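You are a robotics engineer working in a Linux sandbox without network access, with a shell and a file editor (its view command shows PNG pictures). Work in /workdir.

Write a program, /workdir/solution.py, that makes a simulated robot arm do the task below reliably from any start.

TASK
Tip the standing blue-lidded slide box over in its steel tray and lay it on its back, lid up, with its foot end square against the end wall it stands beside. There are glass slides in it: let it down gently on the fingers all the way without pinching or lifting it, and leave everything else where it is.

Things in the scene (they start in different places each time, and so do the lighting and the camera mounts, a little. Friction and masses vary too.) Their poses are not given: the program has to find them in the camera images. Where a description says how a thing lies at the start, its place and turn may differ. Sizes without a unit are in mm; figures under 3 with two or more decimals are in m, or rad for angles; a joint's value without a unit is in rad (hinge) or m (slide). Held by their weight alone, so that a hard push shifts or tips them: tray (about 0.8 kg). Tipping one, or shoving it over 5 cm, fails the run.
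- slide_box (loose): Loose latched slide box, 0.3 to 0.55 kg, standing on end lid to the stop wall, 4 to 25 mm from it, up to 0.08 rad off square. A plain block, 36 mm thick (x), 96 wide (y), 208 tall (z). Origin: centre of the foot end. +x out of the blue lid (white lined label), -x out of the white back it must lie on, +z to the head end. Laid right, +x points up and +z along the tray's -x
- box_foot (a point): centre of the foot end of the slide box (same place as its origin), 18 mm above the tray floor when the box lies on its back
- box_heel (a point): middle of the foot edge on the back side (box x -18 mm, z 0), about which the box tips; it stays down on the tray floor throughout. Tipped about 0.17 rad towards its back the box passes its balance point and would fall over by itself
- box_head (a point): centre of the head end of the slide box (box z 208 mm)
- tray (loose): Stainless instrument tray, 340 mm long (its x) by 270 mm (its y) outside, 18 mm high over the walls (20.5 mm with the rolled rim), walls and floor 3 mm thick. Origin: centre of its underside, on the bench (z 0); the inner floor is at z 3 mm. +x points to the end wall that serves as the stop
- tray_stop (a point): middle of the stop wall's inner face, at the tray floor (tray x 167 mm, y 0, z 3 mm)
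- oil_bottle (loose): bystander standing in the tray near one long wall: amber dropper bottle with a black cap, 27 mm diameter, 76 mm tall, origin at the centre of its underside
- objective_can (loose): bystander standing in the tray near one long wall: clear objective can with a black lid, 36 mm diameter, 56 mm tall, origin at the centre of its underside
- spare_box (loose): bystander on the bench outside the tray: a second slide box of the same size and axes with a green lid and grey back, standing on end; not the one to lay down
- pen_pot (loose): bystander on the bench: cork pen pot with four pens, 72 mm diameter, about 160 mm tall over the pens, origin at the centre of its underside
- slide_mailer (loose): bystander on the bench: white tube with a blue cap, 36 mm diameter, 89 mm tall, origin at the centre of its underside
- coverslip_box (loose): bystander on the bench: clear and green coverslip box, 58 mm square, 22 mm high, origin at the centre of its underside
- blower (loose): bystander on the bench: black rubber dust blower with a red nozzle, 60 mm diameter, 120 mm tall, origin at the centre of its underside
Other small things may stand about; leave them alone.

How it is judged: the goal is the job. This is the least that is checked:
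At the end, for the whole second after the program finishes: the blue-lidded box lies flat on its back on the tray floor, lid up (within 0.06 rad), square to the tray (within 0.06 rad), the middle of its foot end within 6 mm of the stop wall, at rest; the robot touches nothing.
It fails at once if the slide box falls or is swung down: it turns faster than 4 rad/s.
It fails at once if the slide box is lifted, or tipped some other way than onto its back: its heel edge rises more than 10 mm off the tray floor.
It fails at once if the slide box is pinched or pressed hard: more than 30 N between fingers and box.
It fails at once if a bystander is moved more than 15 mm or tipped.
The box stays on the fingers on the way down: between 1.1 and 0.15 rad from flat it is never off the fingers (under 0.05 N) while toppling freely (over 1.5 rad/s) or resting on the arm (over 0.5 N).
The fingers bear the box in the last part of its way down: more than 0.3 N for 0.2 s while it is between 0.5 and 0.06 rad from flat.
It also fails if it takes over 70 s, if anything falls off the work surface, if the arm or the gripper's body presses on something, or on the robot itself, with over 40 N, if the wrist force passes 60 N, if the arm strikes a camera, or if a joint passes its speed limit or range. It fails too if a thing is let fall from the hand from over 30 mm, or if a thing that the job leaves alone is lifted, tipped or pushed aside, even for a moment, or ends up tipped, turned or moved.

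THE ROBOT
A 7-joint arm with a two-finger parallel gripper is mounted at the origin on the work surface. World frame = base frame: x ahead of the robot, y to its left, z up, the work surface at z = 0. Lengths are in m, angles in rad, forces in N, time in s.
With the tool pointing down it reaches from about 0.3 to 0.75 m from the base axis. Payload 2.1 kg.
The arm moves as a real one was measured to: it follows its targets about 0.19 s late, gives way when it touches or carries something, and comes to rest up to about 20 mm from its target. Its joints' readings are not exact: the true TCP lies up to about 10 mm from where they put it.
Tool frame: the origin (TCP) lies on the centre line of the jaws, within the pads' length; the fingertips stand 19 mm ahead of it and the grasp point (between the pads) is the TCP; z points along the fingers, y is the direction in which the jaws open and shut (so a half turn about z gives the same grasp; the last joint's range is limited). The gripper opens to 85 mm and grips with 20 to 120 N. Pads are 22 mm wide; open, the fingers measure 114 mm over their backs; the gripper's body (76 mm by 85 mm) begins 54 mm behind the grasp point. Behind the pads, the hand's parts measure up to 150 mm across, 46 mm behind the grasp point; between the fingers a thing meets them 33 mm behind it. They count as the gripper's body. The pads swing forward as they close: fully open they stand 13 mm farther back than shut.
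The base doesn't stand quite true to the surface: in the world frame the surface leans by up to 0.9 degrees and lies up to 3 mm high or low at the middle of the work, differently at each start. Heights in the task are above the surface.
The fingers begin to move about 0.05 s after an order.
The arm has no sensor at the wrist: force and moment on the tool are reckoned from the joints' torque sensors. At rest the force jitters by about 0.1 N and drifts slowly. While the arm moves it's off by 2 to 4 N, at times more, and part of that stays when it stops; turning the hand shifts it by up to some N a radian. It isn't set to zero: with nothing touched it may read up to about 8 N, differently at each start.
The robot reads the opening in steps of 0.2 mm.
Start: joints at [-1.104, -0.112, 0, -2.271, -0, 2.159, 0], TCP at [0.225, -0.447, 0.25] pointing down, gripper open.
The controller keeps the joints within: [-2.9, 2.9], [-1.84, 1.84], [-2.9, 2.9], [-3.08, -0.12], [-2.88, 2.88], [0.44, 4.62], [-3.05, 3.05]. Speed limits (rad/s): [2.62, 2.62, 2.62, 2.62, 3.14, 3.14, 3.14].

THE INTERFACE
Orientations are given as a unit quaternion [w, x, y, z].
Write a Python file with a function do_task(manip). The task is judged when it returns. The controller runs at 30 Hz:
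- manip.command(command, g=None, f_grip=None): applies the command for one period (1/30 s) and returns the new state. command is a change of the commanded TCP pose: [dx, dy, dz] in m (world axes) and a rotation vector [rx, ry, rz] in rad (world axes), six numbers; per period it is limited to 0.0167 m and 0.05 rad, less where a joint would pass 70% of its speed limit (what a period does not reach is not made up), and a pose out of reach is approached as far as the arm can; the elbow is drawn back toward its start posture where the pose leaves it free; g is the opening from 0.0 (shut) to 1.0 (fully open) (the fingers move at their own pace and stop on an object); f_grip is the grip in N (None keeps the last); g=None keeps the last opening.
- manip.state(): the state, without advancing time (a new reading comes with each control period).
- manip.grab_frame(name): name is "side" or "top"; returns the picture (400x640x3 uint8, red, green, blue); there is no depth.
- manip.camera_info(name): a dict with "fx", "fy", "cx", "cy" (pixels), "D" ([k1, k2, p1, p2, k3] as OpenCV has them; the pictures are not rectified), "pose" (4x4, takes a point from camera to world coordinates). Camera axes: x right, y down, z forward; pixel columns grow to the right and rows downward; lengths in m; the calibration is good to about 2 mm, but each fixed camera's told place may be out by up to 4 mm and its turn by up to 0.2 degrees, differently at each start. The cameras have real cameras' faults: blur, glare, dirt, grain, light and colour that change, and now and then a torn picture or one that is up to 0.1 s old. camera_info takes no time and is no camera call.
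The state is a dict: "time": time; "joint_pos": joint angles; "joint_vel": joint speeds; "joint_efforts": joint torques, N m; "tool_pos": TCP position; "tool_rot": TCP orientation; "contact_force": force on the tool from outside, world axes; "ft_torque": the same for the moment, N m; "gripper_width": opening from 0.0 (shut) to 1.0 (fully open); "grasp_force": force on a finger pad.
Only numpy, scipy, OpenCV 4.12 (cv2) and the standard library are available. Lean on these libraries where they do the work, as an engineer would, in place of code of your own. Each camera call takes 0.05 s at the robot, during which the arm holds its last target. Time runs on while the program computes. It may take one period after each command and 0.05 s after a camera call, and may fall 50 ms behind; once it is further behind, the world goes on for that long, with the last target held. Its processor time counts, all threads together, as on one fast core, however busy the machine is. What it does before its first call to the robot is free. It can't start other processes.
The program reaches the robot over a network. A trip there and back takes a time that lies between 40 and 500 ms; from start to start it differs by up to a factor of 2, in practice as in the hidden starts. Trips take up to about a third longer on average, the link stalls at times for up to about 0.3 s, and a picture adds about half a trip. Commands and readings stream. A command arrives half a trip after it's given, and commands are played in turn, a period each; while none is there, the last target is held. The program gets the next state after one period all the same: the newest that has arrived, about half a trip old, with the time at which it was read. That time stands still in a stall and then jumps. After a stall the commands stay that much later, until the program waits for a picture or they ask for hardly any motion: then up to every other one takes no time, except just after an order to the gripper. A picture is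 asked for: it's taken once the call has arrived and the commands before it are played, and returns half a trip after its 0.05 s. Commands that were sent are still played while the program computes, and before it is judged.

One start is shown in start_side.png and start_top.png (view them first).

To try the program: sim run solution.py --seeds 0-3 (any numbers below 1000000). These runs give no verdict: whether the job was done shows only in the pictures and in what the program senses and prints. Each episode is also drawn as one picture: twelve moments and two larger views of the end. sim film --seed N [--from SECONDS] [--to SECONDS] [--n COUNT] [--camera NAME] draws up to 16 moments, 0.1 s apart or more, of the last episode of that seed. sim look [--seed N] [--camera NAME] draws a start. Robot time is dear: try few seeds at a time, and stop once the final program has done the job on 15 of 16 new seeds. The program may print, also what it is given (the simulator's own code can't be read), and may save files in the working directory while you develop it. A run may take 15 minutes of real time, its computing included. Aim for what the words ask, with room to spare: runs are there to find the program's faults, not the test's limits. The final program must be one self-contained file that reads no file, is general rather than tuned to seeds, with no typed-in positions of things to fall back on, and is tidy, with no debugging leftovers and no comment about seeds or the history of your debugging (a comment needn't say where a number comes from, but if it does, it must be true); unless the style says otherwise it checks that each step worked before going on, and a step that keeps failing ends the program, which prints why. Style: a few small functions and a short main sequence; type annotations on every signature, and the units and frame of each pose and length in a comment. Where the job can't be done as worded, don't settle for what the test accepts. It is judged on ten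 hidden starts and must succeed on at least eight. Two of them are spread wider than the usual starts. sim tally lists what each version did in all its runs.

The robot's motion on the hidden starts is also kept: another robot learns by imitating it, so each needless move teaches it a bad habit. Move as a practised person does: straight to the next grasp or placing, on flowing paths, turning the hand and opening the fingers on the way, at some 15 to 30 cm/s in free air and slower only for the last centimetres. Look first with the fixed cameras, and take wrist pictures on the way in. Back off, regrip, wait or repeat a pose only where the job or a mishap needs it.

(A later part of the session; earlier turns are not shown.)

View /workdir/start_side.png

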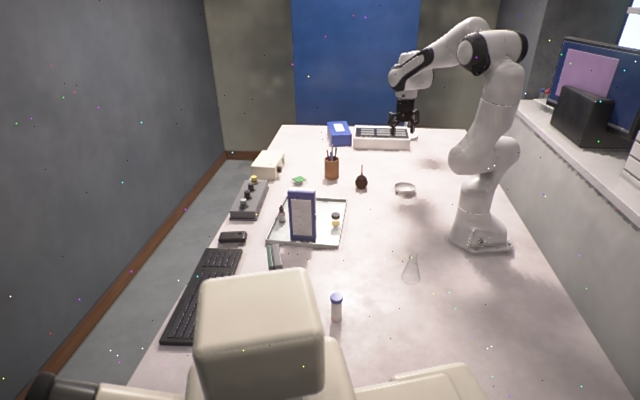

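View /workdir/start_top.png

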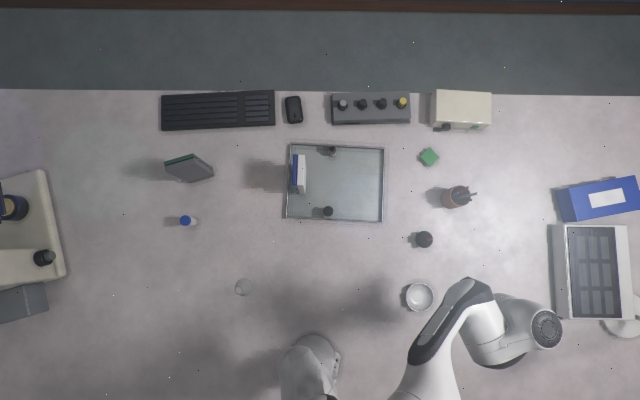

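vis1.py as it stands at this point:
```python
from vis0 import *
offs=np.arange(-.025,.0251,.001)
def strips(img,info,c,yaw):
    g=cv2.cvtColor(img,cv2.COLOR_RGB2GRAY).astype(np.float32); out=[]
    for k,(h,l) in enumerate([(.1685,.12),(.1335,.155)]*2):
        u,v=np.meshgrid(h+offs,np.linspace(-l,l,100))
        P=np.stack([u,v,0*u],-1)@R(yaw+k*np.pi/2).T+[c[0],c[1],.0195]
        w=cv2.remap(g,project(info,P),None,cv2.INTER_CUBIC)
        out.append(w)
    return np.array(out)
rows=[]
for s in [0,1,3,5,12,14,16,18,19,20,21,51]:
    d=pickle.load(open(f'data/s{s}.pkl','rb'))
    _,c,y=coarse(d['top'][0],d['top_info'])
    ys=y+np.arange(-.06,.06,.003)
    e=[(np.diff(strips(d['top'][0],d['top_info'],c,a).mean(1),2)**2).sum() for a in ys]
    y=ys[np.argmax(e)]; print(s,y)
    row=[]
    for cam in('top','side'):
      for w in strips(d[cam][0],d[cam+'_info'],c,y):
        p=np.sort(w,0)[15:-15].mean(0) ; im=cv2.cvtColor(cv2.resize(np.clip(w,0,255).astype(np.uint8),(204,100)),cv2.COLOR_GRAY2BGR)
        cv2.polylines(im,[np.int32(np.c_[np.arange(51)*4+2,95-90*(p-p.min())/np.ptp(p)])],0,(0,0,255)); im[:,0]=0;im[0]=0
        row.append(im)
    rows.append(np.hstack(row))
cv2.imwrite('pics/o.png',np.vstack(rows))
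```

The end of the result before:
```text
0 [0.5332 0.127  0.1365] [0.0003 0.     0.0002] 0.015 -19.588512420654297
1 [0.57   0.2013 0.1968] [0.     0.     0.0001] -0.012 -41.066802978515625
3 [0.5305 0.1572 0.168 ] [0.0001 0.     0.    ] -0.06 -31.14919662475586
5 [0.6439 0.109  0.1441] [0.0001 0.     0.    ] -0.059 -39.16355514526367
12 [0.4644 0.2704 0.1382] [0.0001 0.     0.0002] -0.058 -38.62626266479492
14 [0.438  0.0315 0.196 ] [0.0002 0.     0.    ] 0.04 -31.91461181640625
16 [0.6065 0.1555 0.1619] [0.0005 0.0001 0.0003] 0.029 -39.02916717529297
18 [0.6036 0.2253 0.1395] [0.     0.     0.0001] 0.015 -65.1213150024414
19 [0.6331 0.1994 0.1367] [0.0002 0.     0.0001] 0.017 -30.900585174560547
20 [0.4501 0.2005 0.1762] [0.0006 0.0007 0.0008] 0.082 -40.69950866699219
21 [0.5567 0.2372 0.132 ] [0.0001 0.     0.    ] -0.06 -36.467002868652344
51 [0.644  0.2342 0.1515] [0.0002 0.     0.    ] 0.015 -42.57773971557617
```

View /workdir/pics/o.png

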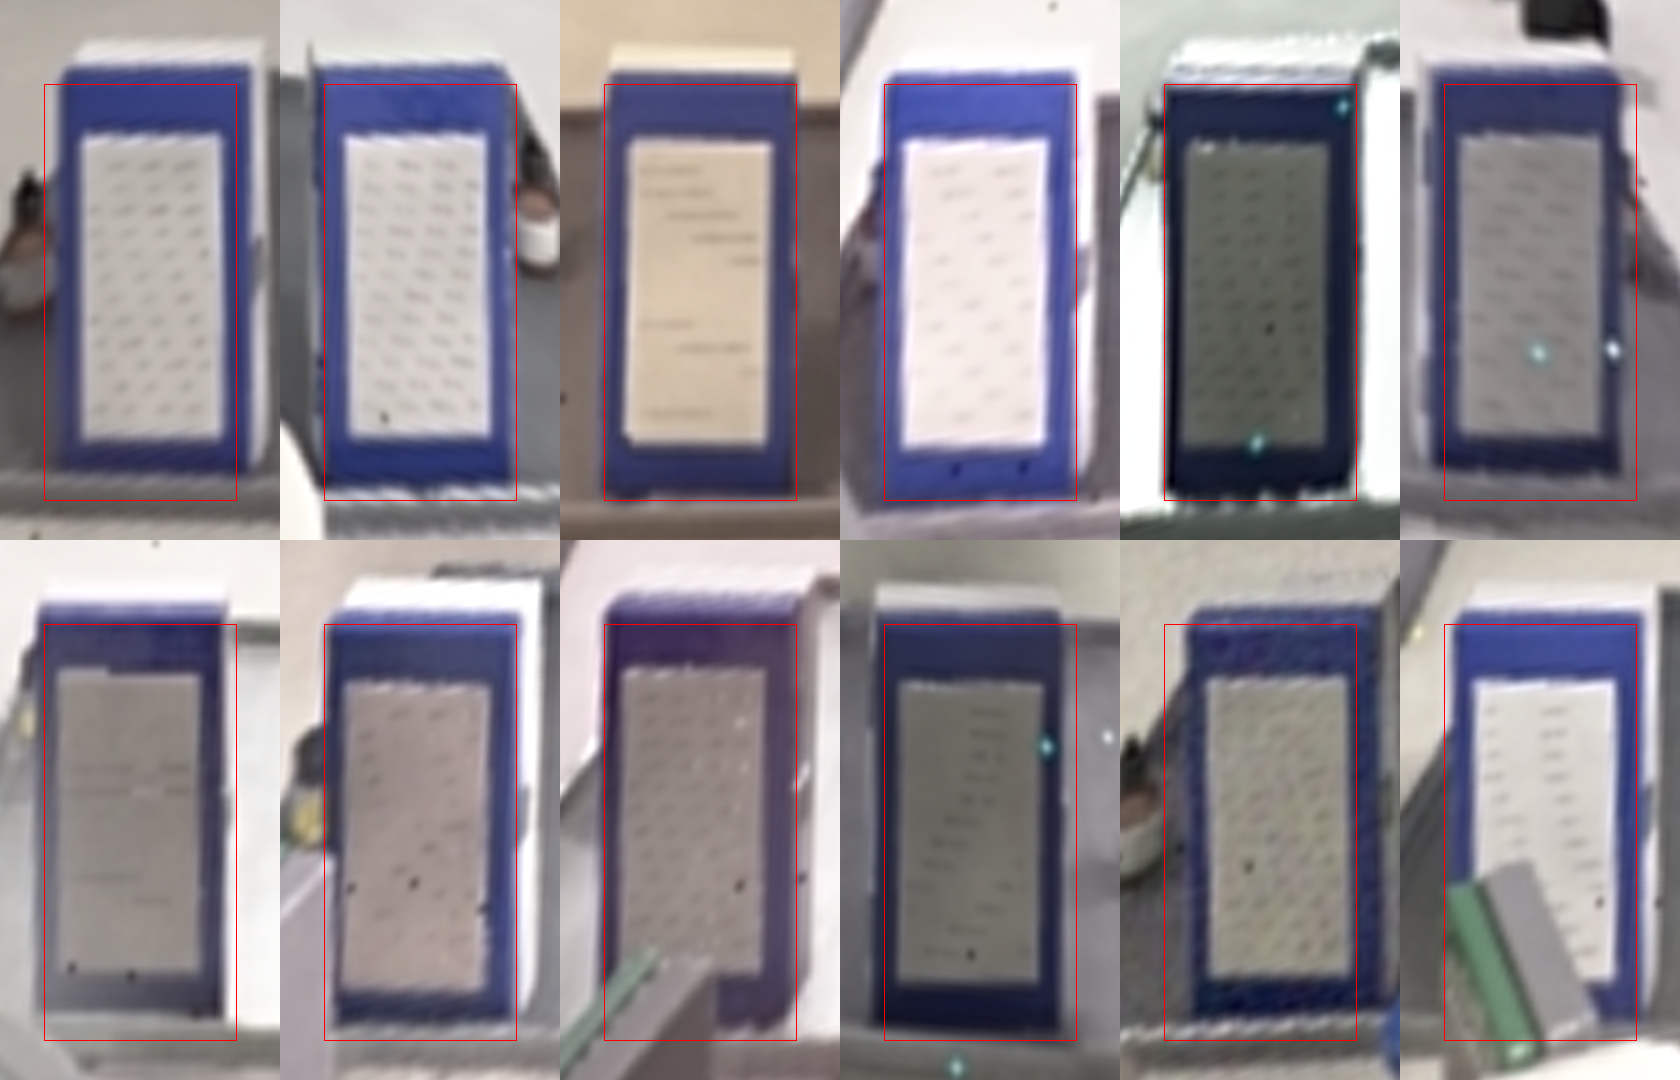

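```bash
cd /workdir; cat > part_vision.py <<'E'
"""Lay the standing slide box on its back in its tray and seat its foot at the stop wall.

The jaws straddle the head of the box without gripping it. The lid-side finger tips it over
onto the other finger, which carries it down to the tray floor, slips out from under it and
pushes it home.

Lengths are in m, angles in rad, forces in N, times in s. Poses are in the world (base) frame
unless a comment names another one.
"""
from __future__ import annotations

from typing import Any, Callable, NamedTuple

import cv2
import numpy as np
from scipy.interpolate import BPoly
from scipy.ndimage import gaussian_filter1d, map_coordinates
from scipy.optimize import minimize
from scipy.spatial.transform import Rotation, Slerp

Array = np.ndarray

# Slide box, m, box frame.
BOX_THICK, BOX_WIDE, BOX_TALL = 0.036, 0.096, 0.208
LID_THICK, LABEL_WIDE, LABEL_TALL = 0.013, 0.070, 0.150
# Tray, m, tray frame: centre line of the rim, top of the floor, inner face of the stop wall.
RIM_X, RIM_Y, RIM_Z = 0.1685, 0.1335, 0.0195
FLOOR_Z, STOP_X = 0.003, 0.167

UP = np.array([0.0, 0.0, 1.0])


class StepFailed(Exception):
    """A step did not work; the message says why."""


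class Frame(NamedTuple):
    """A level frame: origin (m, world) and turn about the vertical (rad, from world x)."""
    origin: Array
    yaw: float

    def axes(self) -> Array:
        c, s = np.cos(self.yaw), np.sin(self.yaw)
        return np.array([[c, -s, 0.0], [s, c, 0.0], [0.0, 0.0, 1.0]])

    def to_world(self, points: Any) -> Array:
        return np.asarray(points) @ self.axes().T + self.origin

    def to_local(self, points: Array) -> Array:
        return (points - self.origin) @ self.axes()

    def moved(self, x: float, y: float, turn: float = 0.0) -> Frame:
        """This frame shifted along its own axes (m) and then turned (rad)."""
        return Frame(self.to_world([x, y, 0.0]), self.yaw + turn)


# ---------------------------------------------------------------- seeing
# The box is located by its heel frame: origin at the middle of the heel edge, x level and
# towards the stop wall, z up. Tipping the box leaves this frame where it is.

class View:
    """One picture from a fixed camera, read out at world points."""

    def __init__(self, manip: Any, camera: str) -> None:
        self.info = manip.camera_info(camera)
        rgb = manip.grab_frame(camera).astype(np.float32)
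        self.grey = cv2.cvtColor(rgb, cv2.COLOR_RGB2GRAY)
        self.blue = cv2.GaussianBlur(rgb[..., 2] - rgb[..., :2].mean(axis=2), (0, 0), 0.6)
        self.dark = cv2.GaussianBlur(-self.grey, (0, 0), 0.6)

    def pixels(self, points: Array) -> Array:
        """Pixel (column, row) of world points (m); faster than cv2.projectPoints on grids."""
        info, pose = self.info, np.asarray(self.info["pose"])
        p = (points - pose[:3, 3]) @ pose[:3, :3]
        x, y = p[..., 0] / p[..., 2], p[..., 1] / p[..., 2]
        k1, k2, p1, p2, k3 = info["D"]
        r2 = x * x + y * y
        radial = 1 + r2 * (k1 + r2 * (k2 + r2 * k3))
        u = x * radial + 2 * p1 * x * y + p2 * (r2 + 2 * x * x)
        v = y * radial + 2 * p2 * x * y + p1 * (r2 + 2 * y * y)
        return np.stack([info["fx"] * u + info["cx"], info["fy"] * v + info["cy"]], axis=-1)

    def read(self, channel: Array, points: Array, order: int = 1) -> Array:
        """Values of a channel at world points (m)."""
        uv = self.pixels(points)
        return map_coordinates(channel, [uv[..., 1], uv[..., 0]], order=order, mode="nearest")


def grid(xs: Array, ys: Array, z: float) -> Array:
    """Level grid of points (m), with rows along x."""
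    x, y = np.meshgrid(xs, ys)
    return np.stack([x, y, np.full_like(x, z)], axis=-1)


def search_tray(top: View) -> Frame:
    """Rough tray frame, up to a half turn: the best rim-sized rectangle of edges in reach."""
    cell, half = 0.004, 125  # m per cell of the plan view; cells from its centre to its edge
    ticks = cell * np.arange(-half, half + 1)
    reach = Frame(np.array([0.5, 0.0, 0.0]), 0.0)
    shade = np.log(cv2.medianBlur(top.grey, 3) + 10)
    plan = top.read(shade, reach.to_world(grid(ticks, ticks, RIM_Z)))
    nx, ny = round(RIM_X / cell), round(RIM_Y / cell)
    found = []
    for yaw in np.arange(0.0, np.pi, 0.03):
        turn = cv2.getRotationMatrix2D((half, half), np.degrees(yaw), 1.0)
        turned = cv2.warpAffine(plan, turn, plan.shape, borderMode=cv2.BORDER_REPLICATE)
        ends = cv2.blur(np.minimum(abs(cv2.Sobel(turned, -1, 1, 0)), 0.6), (3, 2 * ny + 1))
        sides = cv2.blur(np.minimum(abs(cv2.Sobel(turned, -1, 0, 1)), 0.6), (2 * nx + 1, 3))
        score = (ends[ny:-ny, 2 * nx:] * ends[ny:-ny, :-2 * nx]
                 * sides[2 * ny:, nx:-nx] * sides[:-2 * ny, nx:-nx])
        _, best, _, (col, row) = cv2.minMaxLoc(score)
        found.append((best, reach.moved(0, 0, yaw).moved(ticks[col + nx], ticks[row + ny])))
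    return max(found, key=lambda item: item[0])[1]


def rim_profiles(top: View, tray: Frame, offsets: Array) -> Array:
    """Brightness across the +x, +y, -x and -y walls, at offsets (m) outward of the rim."""
    strips = [tray.moved(0, 0, k * np.pi / 2).to_world(
                  grid(out + offsets, 0.92 * np.linspace(-along, along, 80), RIM_Z))
              for k, (out, along) in enumerate([(RIM_X, RIM_Y), (RIM_Y, RIM_X)] * 2)]
    uv = top.pixels(np.concatenate(strips)).astype(np.float32)
    return cv2.remap(top.grey, uv, None, cv2.INTER_CUBIC).reshape(4, 80, -1).mean(axis=1)


def fit_tray(top: View, tray: Frame) -> Frame:
    """Tray frame refined on the thin bright line of the rolled rim."""
    offsets = 0.0005 * np.arange(-50, 51)  # m

    def ridges(frame: Frame) -> Array:
        profiles = rim_profiles(top, frame, offsets).astype(float)
        for _ in range(2):
            profiles = gaussian_filter1d(profiles, 2) - gaussian_filter1d(profiles, 6)
        return profiles

    tray = max((tray.moved(0, 0, turn) for turn in np.arange(-0.06, 0.061, 0.003)),
               key=lambda frame: np.square(ridges(frame)).sum())
    ridge = ridges(tray)
    ridge /= ridge.std(axis=1, keepdims=True) + 1e-6
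    paired = (ridge[:2] + ridge[2:, ::-1]) * (abs(offsets) < 0.019)
    return tray.moved(*offsets[paired.argmax(axis=1)])


def outline(centre: Any, half_a: Any, half_b: Any) -> Array:
    """Points just inside [0] and outside [1] a rectangle given by centre and half sides (m)."""
    pairs = []
    for along, out in ((half_a, half_b), (half_b, half_a)):
        along, out = np.asarray(along), np.asarray(out)
        line = np.linspace(-0.85 * along, 0.85 * along, round(np.linalg.norm(along) / 0.002))
        for side in (out, -out):
            step = 0.003 * side / np.linalg.norm(side)
            pairs.append([centre + line + side - step, centre + line + side + step])
    return np.concatenate(pairs, axis=1)


# Markings of the box, m, heel frame.
HEAD_STRIPE = outline([BOX_THICK - LID_THICK / 2, 0, BOX_TALL],
                      [LID_THICK / 2, 0, 0], [0, BOX_WIDE / 2, 0])
STANDING_LABEL = outline([BOX_THICK, 0, BOX_TALL / 2],
                         [0, 0, LABEL_TALL / 2], [0, LABEL_WIDE / 2, 0])
LYING_LABEL = outline([-BOX_TALL / 2, 0, BOX_THICK],
                      [LABEL_TALL / 2, 0, 0], [0, LABEL_WIDE / 2, 0])


def stripe_contrast(view: View, heel: Frame) -> float:
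    """Contrast (grey levels) of the lid's blue stripe on the head of a box standing there."""
    inside, outside = view.read(view.blue, heel.to_world(HEAD_STRIPE))
    return float(np.mean(inside - outside))


def label_contrast(view: View, label: Array, heel: Frame) -> float:
    """Contrast (grey levels) of the white label against the dark blue lid around it."""
    points = heel.to_world(label)
    inside, outside = view.read(view.blue, points) + view.read(view.dark, points)
    return float(np.mean(outside - inside))


def fit(contrast: Callable[[Frame], float], guesses: list[Frame]) -> tuple[Frame, float]:
    """The frame of highest contrast near the best of the guesses, and that contrast."""
    start = max(guesses, key=contrast)
    simplex = np.vstack([np.zeros(3), np.diag([0.003, 0.003, 0.03])])
    best = minimize(lambda shift: -contrast(start.moved(*shift)), np.zeros(3),
                    method="Nelder-Mead",
                    options={"initial_simplex": simplex, "xatol": 2e-4, "fatol": 0.01})
    return start.moved(*best.x), -best.fun


def find_scene(manip: Any) -> tuple[Frame, Frame, Frame]:
    top, side = View(manip, "top"), View(manip, "side")
    tray = fit_tray(top, search_tray(top))
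    floor = Frame(tray.origin + FLOOR_Z * UP, tray.yaw)
    heel, stripe = fit(lambda frame: stripe_contrast(top, frame),
                       [floor.moved(0, 0, end).moved(x, y) for end in (0.0, np.pi)
                        for x in np.arange(0.085, 0.145, 0.005)
                        for y in np.arange(-0.09, 0.091, 0.012)])
    if np.cos(heel.yaw - tray.yaw) < 0:
        tray = tray.moved(0, 0, np.pi)
    shifts = np.arange(-0.02, 0.021, 0.004)
    heel_side, label = fit(lambda frame: label_contrast(side, STANDING_LABEL, frame),
                           [heel.moved(1.5 * x, y) for x in shifts for y in shifts])
    print('tray',tray.origin.round(4),round(tray.yaw,3),'gap %.1f y %.1f'%(1e3*(STOP_X-BOX_THICK-tray.to_local(heel.origin)[0]),1e3*tray.to_local(heel.origin)[1]),
      'dyaw %.3f %.3f'%(heel.yaw-tray.yaw,heel_side.yaw-tray.yaw),'side',(1e3*heel.to_local(heel_side.origin)).round(1),'c %.0f %.0f'%(stripe,label))
    return tray, heel, heel_side
E
cat > offl.py <<'E'
import pickle,sys,time,glob
from part_vision import *
class M:
    def __init__(s,d,k): s.d=d;s.k=k
    def camera_info(s,n): return s.d[n+'_info']
    def grab_frame(s,n): return s.d[n][s.k]
for f in sorted(glob.glob('data/s*.pkl')):
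    d=pickle.load(open(f,'rb'))
    for k in (0,1):
        t=time.process_time();print(f,end=' ');find_scene(M(d,k))
print(time.process_time()-t)
E
python3 offl.py
```

```text
data/s0.pkl tray [ 0.5123 -0.0125  0.    ] 1.332 gap 9.1 y 14.4 dyaw 0.039 0.107 side [-3.7 -0.4  0. ] c 18 105
data/s0.pkl tray [ 0.5119 -0.0124  0.    ] 1.332 gap 9.0 y 13.6 dyaw 0.039 0.107 side [-3.8 -0.1  0. ] c 18 105
data/s1.pkl tray [0.6289 0.0873 0.    ] 1.986 gap 21.4 y 7.7 dyaw -0.017 -0.053 side [-4.   1.4  0. ] c 38 118
data/s1.pkl tray [0.6289 0.087  0.    ] 1.986 gap 21.2 y 7.7 dyaw -0.018 -0.053 side [-4.1  1.3  0. ] c 38 118
data/s12.pkl tray [0.4503 0.1392 0.    ] 1.443 gap 17.4 y 4.0 dyaw -0.059 -0.021 side [ 1.6 -3.5  0. ] c 36 57
data/s12.pkl tray [0.4503 0.1392 0.    ] 1.443 gap 17.5 y 4.1 dyaw -0.059 -0.021 side [ 1.9 -3.6  0. ] c 36 61
data/s14.pkl tray [ 0.4893 -0.0991  0.    ] 1.926 gap 9.2 y 1.5 dyaw 0.032 -0.025 side [-5.1 -1.   0. ] c 29 66
data/s14.pkl tray [ 0.4893 -0.0991  0.    ] 1.926 gap 9.2 y 1.9 dyaw 0.029 -0.024 side [-5.  -1.4  0. ] c 28 66
data/s16.pkl tray [0.5833 0.0161 0.    ] 1.569 gap 10.3 y -23.6 dyaw 0.051 0.060 side [-7.  -7.3  0. ] c 36 52
data/s16.pkl tray [0.5833 0.0161 0.    ] 1.569 gap 10.4 y -23.5 dyaw 0.048 0.060 side [-6.8 -7.5  0. ] c 36 52
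data/s18.pkl tray [0.5782 0.073  0.    ] 1.377 gap -4.8 y 4.1 dyaw 0.019 0.052 side [ 2.6 -2.1  0. ] c 62 69
data/s18.pkl tray [0.5782 0.073  0.    ] 1.377 gap -4.8 y 4.2 dyaw 0.019 0.051 side [ 2.7 -2.   0. ] c 62 70
data/s19.pkl tray [0.6078 0.0731 0.    ] 1.365 gap 20.8 y 1.3 dyaw 0.004 0.045 side [ -8.4 -10.3   0. ] c 29 54
data/s19.pkl tray [0.6078 0.0731 0.    ] 1.365 gap 20.8 y 1.3 dyaw 0.003 0.045 side [ -8.4 -10.3   0. ] c 28 54
data/s20.pkl tray [0.4536 0.0739 0.    ] 1.686 gap 22.8 y -13.5 dyaw 0.078 0.014 side [ 0.1 -2.   0. ] c 27 62
data/s20.pkl tray [0.4536 0.0734 0.    ] 1.686 gap 22.2 y -13.0 dyaw 0.077 0.014 side [ 0.1 -2.4  0. ] c 27 61
data/s21.pkl tray [0.5441 0.0989 0.    ] 1.38 gap 11.2 y 14.9 dyaw -0.061 -0.014 side [-3.1  6.   0. ] c 33 86
data/s21.pkl tray [0.5441 0.0989 0.    ] 1.38 gap 11.3 y 15.0 dyaw -0.061 -0.015 side [-3.1  6.   0. ] c 33 85
data/s3.pkl tray [0.5517 0.0332 0.    ] 1.725 gap 23.8 y 2.8 dyaw -0.038 -0.029 side [ 0.3 -1.7  0. ] c 29 118
data/s3.pkl tray [0.5517 0.0332 0.    ] 1.725 gap 23.8 y 2.8 dyaw -0.038 -0.029 side [ 0.3 -1.6  0. ] c 29 118
data/s5.pkl tray [ 0.6258 -0.0221  0.    ] 1.515 gap 17.5 y -9.2 dyaw -0.070 0.017 side [ 0.7 -6.   0. ] c 36 128
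data/s5.pkl tray [ 0.6258 -0.0221  0.    ] 1.515 gap 17.5 y -9.2 dyaw -0.070 0.015 side [ 0.7 -6.   0. ] c 36 128
data/s51.pkl tray [0.6248 0.0945 0.    ] 1.473 gap 8.5 y -6.4 dyaw 0.036 0.097 side [-0.9  0.2  0. ] c 39 104
data/s51.pkl tray [0.6248 0.0945 0.    ] 1.473 gap 8.5 y -6.4 dyaw 0.037 0.098 side [-0.8  0.1  0. ] c 39 103
0.15511724000000005
```

```bash
cd /workdir; python3 - <<'E'
s=open('part_vision.py').read()
a=s.index('def rim_profiles');b=s.index('def outline')
s=s[:a]+'''def rim_line(view: View, tray: Frame, wall: int, width: float) -> Array:
    """How much a bright line about `width` (m) wide stands out at RIM_OFFSETS from a wall.

    Walls count anticlockwise from the stop wall, whose middle is skipped: the box hides it.
    """
    out, half = (RIM_Y, RIM_X) if wall % 2 else (RIM_X, RIM_Y)
    along = np.arange(0.0 if wall else 0.07, half - 0.008, 0.003)
    strip = grid(out + RIM_OFFSETS, np.r_[-along, along], RIM_Z)
    uv = view.pixels(tray.moved(0, 0, wall * np.pi / 2).to_world(strip)).astype(np.float32)
    profile = cv2.remap(view.grey, uv, None, cv2.INTER_CUBIC).mean(axis=0, dtype=float)
    sigma = width / 4 / (RIM_OFFSETS[1] - RIM_OFFSETS[0])
    for _ in range(2):
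        profile = gaussian_filter1d(profile, sigma) - gaussian_filter1d(profile, 3 * sigma)
    return profile


def fit_tray(top: View, side: View, tray: Frame, side_shift: Array) -> Frame:
    """Tray frame refined on its rim; the side camera sees things off by side_shift (m)."""
    tray = max((tray.moved(0, 0, turn) for turn in np.arange(-0.06, 0.061, 0.004)),
               key=lambda frame: sum(rim_line(top, frame, k, 0.004).var() for k in range(4)))
    lines = [rim_line(top, tray, k, 0.004) for k in range(4)]
    lines.append(rim_line(side, Frame(tray.origin + side_shift, tray.yaw), 0, 0.008))
    stop, left, far, right, stop_side = (line / (line.std() + 1e-6) for line in lines)
    votes = np.array([stop + far[::-1] + stop_side, left + right[::-1]])
    m=abs(RIM_OFFSETS) < 0.02;print([round(1e3*float(RIM_OFFSETS[(v*m).argmax()]),1) for v in (stop,far[::-1],stop_side,votes[0])],end=' ')
    return tray.moved(*RIM_OFFSETS[(votes * (abs(RIM_OFFSETS) < 0.02)).argmax(axis=1)])


'''+s[b:]
s=s.replace("FLOOR_Z, STOP_X = 0.003, 0.167\n","FLOOR_Z, STOP_X = 0.003, 0.167\nRIM_OFFSETS = 0.0005 * np.arange(-70, 71)  # m outward of where the rim is expected\n")
s=s.replace("tray = fit_tray(top, search_tray(top))","tray = search_tray(top)")
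s=s.replace("    print('tray'","    tray = fit_tray(top, side, tray, heel_side.to_world([BOX_THICK,0,0]) - heel.to_world([BOX_THICK,0,0]))\n    print('tray'")
open('part_vision.py','w').write(s)
E
sed -i 's/for k in (0,1)/for k in (0,)/' offl.py; python3 offl.py
```

```text
data/s0.pkl [-4.5, -5.5, -2.5, -5.0] tray [ 0.5123 -0.0125  0.    ] 1.332 gap 9.1 y 14.4 dyaw 0.039 0.107 side [-3.7 -0.5  0. ] c 18 105
data/s1.pkl [14.0, 12.0, 10.0, 12.5] tray [0.6289 0.0873 0.    ] 1.99 gap 21.5 y 7.3 dyaw -0.021 -0.057 side [-4.   1.3  0. ] c 38 118
data/s12.pkl [-17.0, -16.0, -18.5, -16.5] tray [0.4508 0.1392 0.    ] 1.444 gap 17.5 y 4.4 dyaw -0.060 -0.022 side [ 1.7 -3.6  0. ] c 36 57
data/s14.pkl [-13.0, -14.0, -10.5, -13.5] tray [ 0.4893 -0.0991  0.    ] 1.924 gap 9.2 y 1.7 dyaw 0.034 -0.022 side [-5.1 -1.   0. ] c 29 66
data/s16.pkl [-14.0, -15.0, -12.5, -14.5] tray [0.5834 0.0165 0.    ] 1.576 gap 10.9 y -24.3 dyaw 0.044 0.052 side [-7.  -7.3  0. ] c 36 52
data/s18.pkl [0.0, 10.5, 0.0, -1.0] tray [0.5806 0.0853 0.    ] 1.376 gap 7.7 y 4.3 dyaw 0.019 0.053 side [ 2.6 -2.1  0. ] c 62 69
data/s19.pkl [-9.0, -9.0, -9.5, -9.0] tray [0.6078 0.0731 0.    ] 1.366 gap 20.8 y 1.1 dyaw 0.004 0.044 side [ -8.4 -10.3   0. ] c 29 54
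data/s20.pkl [2.5, 11.5, 5.5, 2.5] tray [0.4546 0.0649 0.    ] 1.686 gap 13.8 y -13.4 dyaw 0.077 0.014 side [ 0.1 -2.   0. ] c 27 62
data/s21.pkl [1.0, 9.0, 9.5, 9.5] tray [0.5441 0.0989 0.    ] 1.38 gap 11.2 y 14.9 dyaw -0.061 -0.014 side [-3.1  6.1  0. ] c 33 86
data/s3.pkl [-7.5, 13.0, 15.5, 13.5] tray [0.5516 0.0333 0.    ] 1.73 gap 23.8 y 2.2 dyaw -0.044 -0.034 side [ 0.2 -1.7  0. ] c 29 118
data/s5.pkl [-10.0, -3.5, 16.5, 17.0] tray [ 0.6263 -0.0121  0.    ] 1.518 gap 27.5 y -9.6 dyaw -0.073 0.013 side [ 0.7 -6.   0. ] c 36 128
data/s51.pkl [11.0, -9.5, 13.0, 11.5] tray [0.6249 0.095  0.    ] 1.472 gap 9.0 y -6.3 dyaw 0.038 0.097 side [-0.9  0.2  0. ] c 39 104
0.17369181000000022
```

```bash
cd /workdir; mkdir -p logs; cat > part_motion.py <<'E'


# ---------------------------------------------------------------- moving
PERIOD = 1 / 30
LAG = 0.21
OPEN = 0.085

def tool_pose(hand):
    yaw, tilt, gap = hand[3:]
    u = np.array([np.cos(yaw), np.sin(yaw), 0.0])
    z = np.sin(tilt) * u - np.cos(tilt) * UP
    y = -np.cos(tilt) * u - np.sin(tilt) * UP
    rot = Rotation.from_matrix(np.column_stack([np.cross(y, z), y, z]))
    return hand[:3] - rot.apply(tip_offset(gap)), rot

def tip_offset(gap):
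    return np.array([0, gap / 2, np.sqrt(0.0575 ** 2 - (gap / 2 - 0.0055) ** 2) - 0.0382])

class Arm:
    def __init__(self, manip):
        self.manip = manip
        self.state = manip.state()
        self.pos = np.array(self.state["tool_pos"]); self.rot = self.meas_rot()
        self.refs = [(self.pos, self.rot)] * 20
        self.gaps = [OPEN] * 5
        self.trim = np.zeros(6)
    def meas_rot(self):
        return Rotation.from_quat(np.roll(self.state["tool_rot"], -1))
    def tip(self):
        return self.state["tool_pos"] + self.meas_rot().apply(tip_offset(OPEN * self.state["gripper_width"]))
    def step(self, hand, gain=1.2):
        pos, rot = tool_pose(hand)
        self.refs.append((pos, rot)); self.gaps.append(hand[5])
        p0, r0 = self.refs[-9]
        err = np.r_[p0 - self.state["tool_pos"], (r0 * self.meas_rot().inv()).as_rotvec()]
        speed = np.linalg.norm(self.refs[-5][0] - self.refs[-13][0]) / 8 / PERIOD
        self.trim += gain * PERIOD * err / (1 + (speed / 0.12) ** 2)
        pos = pos + self.trim[:3]; rot = Rotation.from_rotvec(self.trim[3:]) * rot
        cmd = np.r_[pos - self.pos, (rot * self.rot.inv()).as_rotvec()]
        self.pos, self.rot = pos, rot
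        self.hand = hand
        self.state = self.manip.command(cmd, g=self.gaps[-5] / OPEN, f_grip=20)

def ease(t):
    t = np.clip(t, 0, 1); return t * t * (3 - 2 * t)

def do_task(manip):
    tray, heel, hs = find_scene(manip)
    d = heel.to_local(hs.origin); shift = heel.moved(.3 * d[0], .5 * d[1]).origin - heel.origin
    tray = Frame(tray.origin + shift, tray.yaw); heel = Frame(heel.origin + shift, heel.yaw)
    arm = Arm(manip)
    slide = STOP_X - tray.to_local(heel.origin)[0] - 0.02
    S = 0.02; TE = np.radians(48)
    def carry(th):
        k = ease((th - 0.8) / 0.65)
        f = heel.moved(0, 0, k * (tray.yaw - heel.yaw)).moved(k * slide, 0)
        tilt = TE * np.tanh(th / TE * 1.1) / np.tanh(1.45 / TE * 1.1)
        gap = 0.046 + (OPEN - 0.046) * ease((th - 0.3) / 0.8)
        p = f.to_world([-BOX_TALL * np.sin(th) + S * np.sin(tilt), 0, BOX_TALL * np.cos(th) - S * np.cos(tilt)])
        return np.r_[p, f.yaw, tilt, gap]
    def run(fn, T, **k):
        n = round(T / PERIOD)
        for i in range(1, n + 1): arm.step(fn(i / n), **k)
    def line(goal, T):
        a = arm.hand; run(lambda t: a + (goal - a) * ease(t), T)
    y = arm.meas_rot().apply([0, -1, 0])
    start = np.r_[arm.tip(), np.arctan2(y[1], y[0]), 0, OPEN]
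    goal = carry(0.118); goal[5] = OPEN
    up = np.array([0, 0, 1, 0, 0, 0])
    curve = BPoly(np.array([start, start + 0.03 * up, goal + .11 * up, goal + .09 * up, goal + .06 * up, goal + 0.03 * up, goal])[:, None], [0, 1])
    ts = np.linspace(0, 1, 200); L = np.r_[0, np.cumsum(np.linalg.norm(np.diff(curve(ts)[:, :3], axis=0), axis=1))]
    run(lambda t: curve(np.interp(L[-1] * (1 - (1 - t) ** 3 * (1 + 3 * t)), L, ts)), 4.6)
    print('straddle', arm.state['time'])
    def lower(t):
        h = carry(0.118 + (1.42 - 0.118) * ease(t))
        h[5] += (OPEN - 0.046) * (1 - ease(t * 5 / 0.7))
        return h
    run(lower, 5)
    print('low', arm.state['time'])
    f0 = arm.state['contact_force'][2]
    for i in range(75):
        arm.step(arm.hand - up * 0.012 * PERIOD)
        if arm.state['contact_force'][2] - f0 > 5: break
    print('touch', arm.state['time'], arm.tip(), arm.hand)
    u = np.r_[tray.axes()[:, 0], 0, 0, 0]
    h = arm.hand.copy(); h[2] = arm.tip()[2] + 0.001
    line(h, .3)
    line(h - 0.035 * u, 2.0)
    print('out', arm.state['time'])
    line(arm.hand + 0.008 * up, .5)
    View(manip, 'top'); View(manip, 'side')
    for i in range(110):
        arm.step(arm.hand + u * 0.015 * PERIOD)
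        if i == 15: f0 = arm.state['contact_force'] @ u[:3]
        if i > 15 and f0 - arm.state['contact_force'] @ u[:3] > 10: break
    print('pushed', arm.state['time'])
    line(arm.hand - 0.03 * u + 0.1 * up, 1.2)
    View(manip, 'top'); View(manip, 'side')
E
cat > part_log.py <<'E'


import pickle as _pk, time as _tm
_task = do_task
_LOG = {'steps': [], 'frames': []}
_step = Arm.step
def _logged(self, hand, *a, **k):
    _step(self, hand, *a, **k)
    _LOG['steps'].append(dict(self.state, hand=np.array(hand), tip=self.tip(), trim=self.trim.copy(), cmd=np.array(self.pos)))
Arm.step = _logged
class _M:
    def __init__(s, m): s.m = m
    def __getattr__(s, n): return getattr(s.m, n)
    def grab_frame(s, n):
        f = s.m.grab_frame(n); _LOG['frames'].append((n, s.m.state()['time'], f, s.m.camera_info(n))); return f
def do_task(manip):
    try: _task(_M(manip))
    finally: _pk.dump(_LOG, open('logs/new.pkl', 'wb'))
E
cat > go.sh <<'E'
cat part_vision.py part_motion.py > solution.py; cat solution.py part_log.py > dev.py
for s in "$@"; do sim run dev.py --seeds $s; mv logs/new.pkl logs/$s.pkl; done
E
cat > plot.py <<'E'
import pickle,sys,numpy as np,cv2
from scipy.spatial.transform import Rotation as Ro
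def panel(t,ys,name,W=1500,H=210):
    im=np.full((H,W,3),255,np.uint8);ys=np.array(ys);lo,hi=ys.min(),ys.max();hi+=1e-6
    X=lambda v:50+(v-t[0])/(t[-1]-t[0])*(W-60);Y=lambda v:H-15-(v-lo)/(hi-lo)*(H-30)
    st=10**np.floor(np.log10((hi-lo)/2.5)); st*=5 if (hi-lo)/st>20 else 2 if (hi-lo)/st>10 else 1
    for v in np.arange(np.ceil(lo/st)*st,hi,st): cv2.line(im,(50,int(Y(v))),(W,int(Y(v))),(220,)*3);cv2.putText(im,'%.3g'%v,(2,int(Y(v))+4),0,.4,(0,0,0))
    for v in np.arange(np.ceil(t[0]),t[-1]): cv2.line(im,(int(X(v)),0),(int(X(v)),H),(220,)*3);cv2.putText(im,'%d'%v,(int(X(v)),H-2),0,.4,(0,0,0))
    for y,c in zip(ys,[(0,0,255),(0,160,0),(255,0,0),(0,0,0)]): cv2.polylines(im,[np.int32(np.c_[X(t),Y(y)])],0,c,1,cv2.LINE_AA)
    cv2.putText(im,name,(60,14),0,.5,(0,0,0));return im
def load(seed,t0=0,t1=99):
    S=[s for s in pickle.load(open(f'logs/{seed}.pkl','rb'))['steps'] if t0<=s['time']<=t1]
    return {k:np.array([s[k] for s in S]) for k in S[0]}
if __name__=='__main__':
  cols=[];seeds=sys.argv[1].split(',')
  for seed in seeds:
    D=load(seed,*map(float,sys.argv[2:]));t=D['time'];y=D['hand'][-1,3]
    A=np.array([[np.cos(y),-np.sin(y),0],[np.sin(y),np.cos(y),0],[0,0,1]]);W=1800//len(seeds)
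    ref=D['hand'][np.maximum(np.arange(len(t))-8,0)]
    R=Ro.from_quat(np.roll(D['tool_rot'],-1,1)).as_matrix()
    xa=R[:,:,0];P=lambda *a:panel(t,*a,W=W,H=180)
    cols.append(np.vstack([P((D['contact_force']@A).T,seed+' F u,v,z (r,g,b)'),P(1e3*((D['tip']-ref[:,:3])@A).T,'tip err'),P(1e3*(D['trim'][:,:3]@A).T,'trim'),
      P([1e3*D['tip']@A[:,0],1e3*D['hand'][:,:3]@A[:,0]],'u meas, ref'),P([1e3*D['tip'][:,2],1e3*D['hand'][:,2]],'z meas, ref'),
      P([np.arccos(-R[:,2,2])-ref[:,4],np.arctan2(xa[:,1],xa[:,0])+np.pi/2-ref[:,3],xa[:,2]],'tilt, yaw, roll err'),P([D['grasp_force'],D['gripper_width']],'grasp, width')]))
  cv2.imwrite('pics/o.png',np.hstack(cols))
E
bash go.sh 3; python3 plot.py 3 3.5; ls pics
```

View /workdir/pics/o.png

```text
seed 3: ran (21.94 s, 0.19 s of it while the program computed)
  peaks (forces smoothed over 0.04 s; joint_speed as a share of its limit): {'wrist_N': 7.0, 'joint_speed': 0.18}
  printed:
    [-7.5, 13.0, 15.5, 13.5] tray [0.5516 0.0333 0.    ] 1.73 gap 23.9 y 2.2 dyaw -0.043 -0.034 side [ 0.3 -1.7  0. ] c 29 118
    straddle 5.0
    low 10.0
    touch 12.275 [ 0.55924166 -0.00977965  0.00520001] [ 0.55718076 -0.01039475 -0.0063809   1.72973436  0.8347134   0.085     ]
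    out 14.5667
    pushed 19.175
seed 3 drawn, picture: /workdir/pics/film_13_3.png
1 run
all_side.png
all_top.png
film_13_3.png
look_1.png
look_10.png
look_11.png
look_12.png
look_13.png
look_14.png
look_15.png
look_16.png
look_17.png
look_18.png
look_19.png
look_2.png
look_20.png
look_21.png
look_22.png
look_23.png
look_24.png
look_25.png
look_26.png
look_27.png
look_28.png
look_29.png
look_3.png
look_30.png
look_31.png
look_32.png
look_33.png
look_34.png
look_35.png
look_36.png
look_37.png
look_38.png
look_39.png
look_4.png
look_40.png
look_41.png
look_42.png
look_43.png
look_44.png
look_45.png
look_46.png
look_47.png
look_48.png
look_49.png
look_5.png
look_50.png
look_51.png
look_6.png
look_7.png
look_8.png
look_9.png
o.png
```

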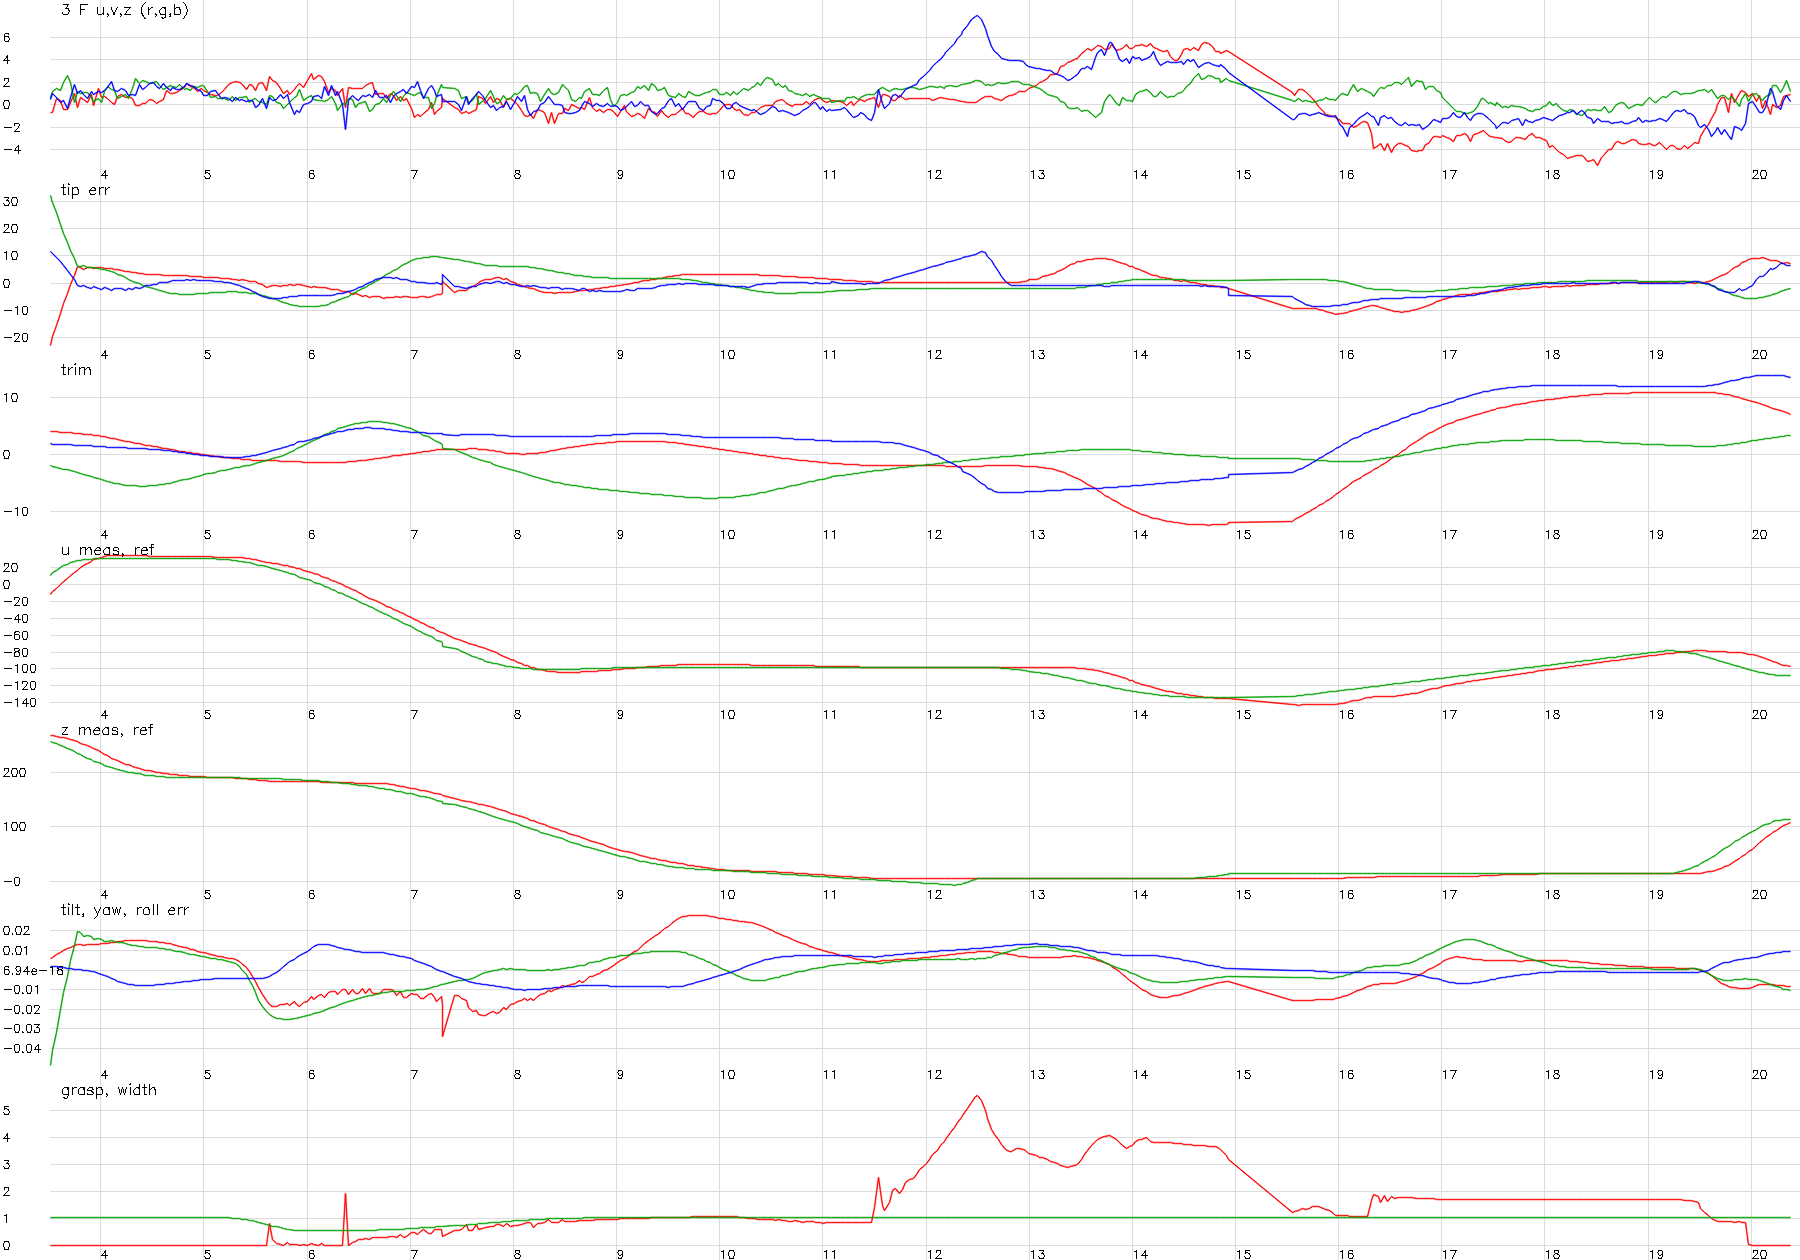

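View /workdir/pics/film_13_3.png

```bash
cd /workdir; sim tally; sim film --seed 3 --from 10 --to 20.5 --n 8 --camera xx
```

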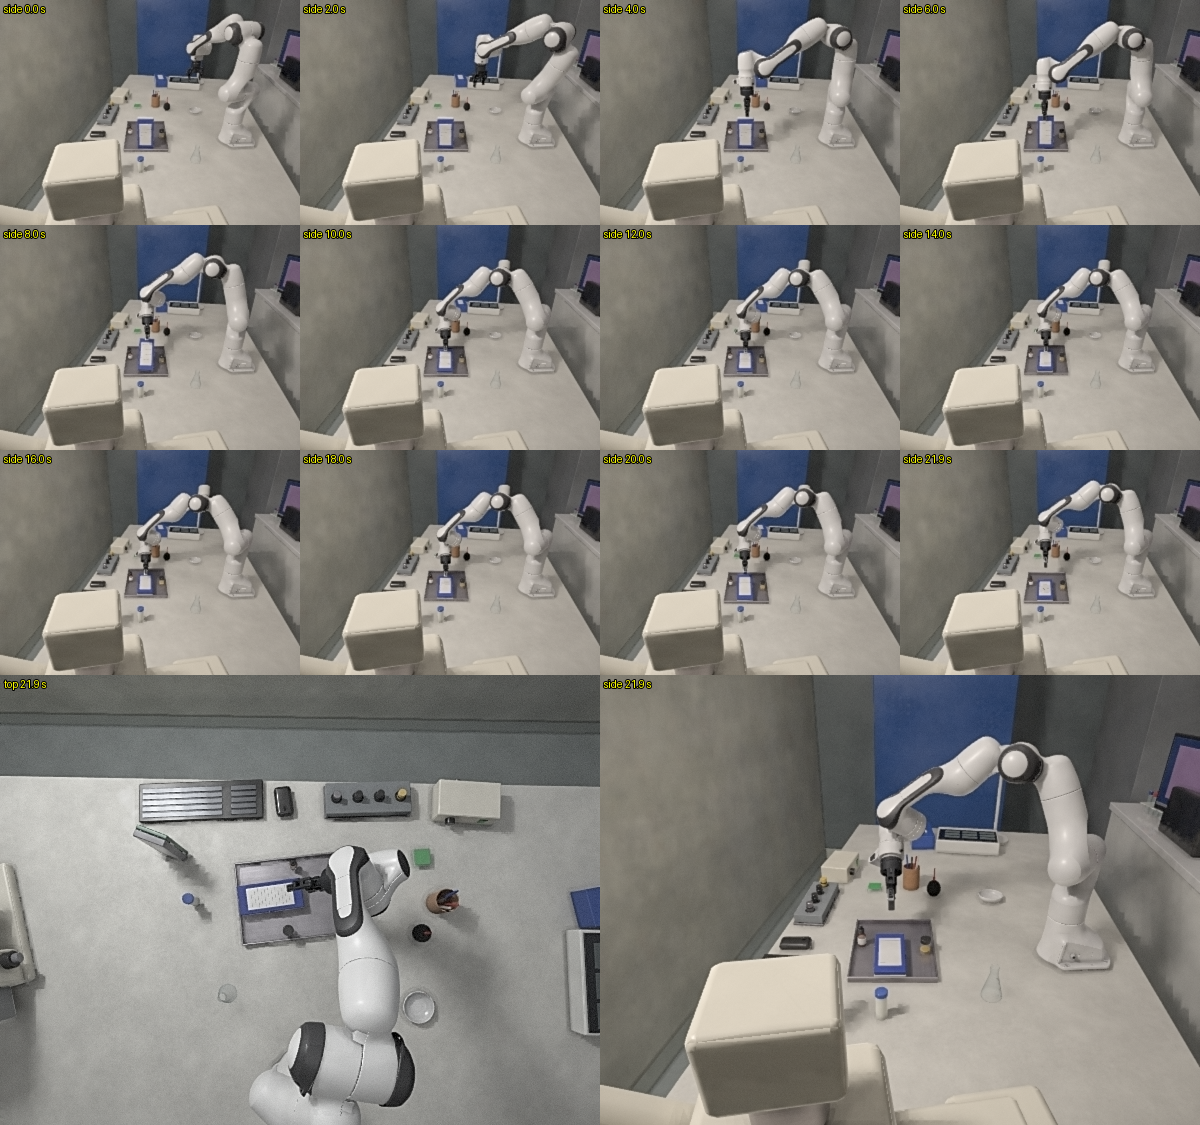

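```text
version 1, cap.py: 1 runs, on seeds 0; peak wrist force 0 N, highest fall 0 mm, largest shift of a thing to be left alone 0 mm
version 2, cap.py: 11 runs, on seeds 1,3,5,12,14,16,18-21,51; peak wrist force 0 N, highest fall 0 mm, largest shift of a thing to be left alone 0 mm
version 3, dev.py: 1 runs, on seeds 3; peak wrist force 7 N, highest fall 0 mm, largest shift of a thing to be left alone 20 mm
The program as it stands hasn't run.
refused: cameras: side, top
```

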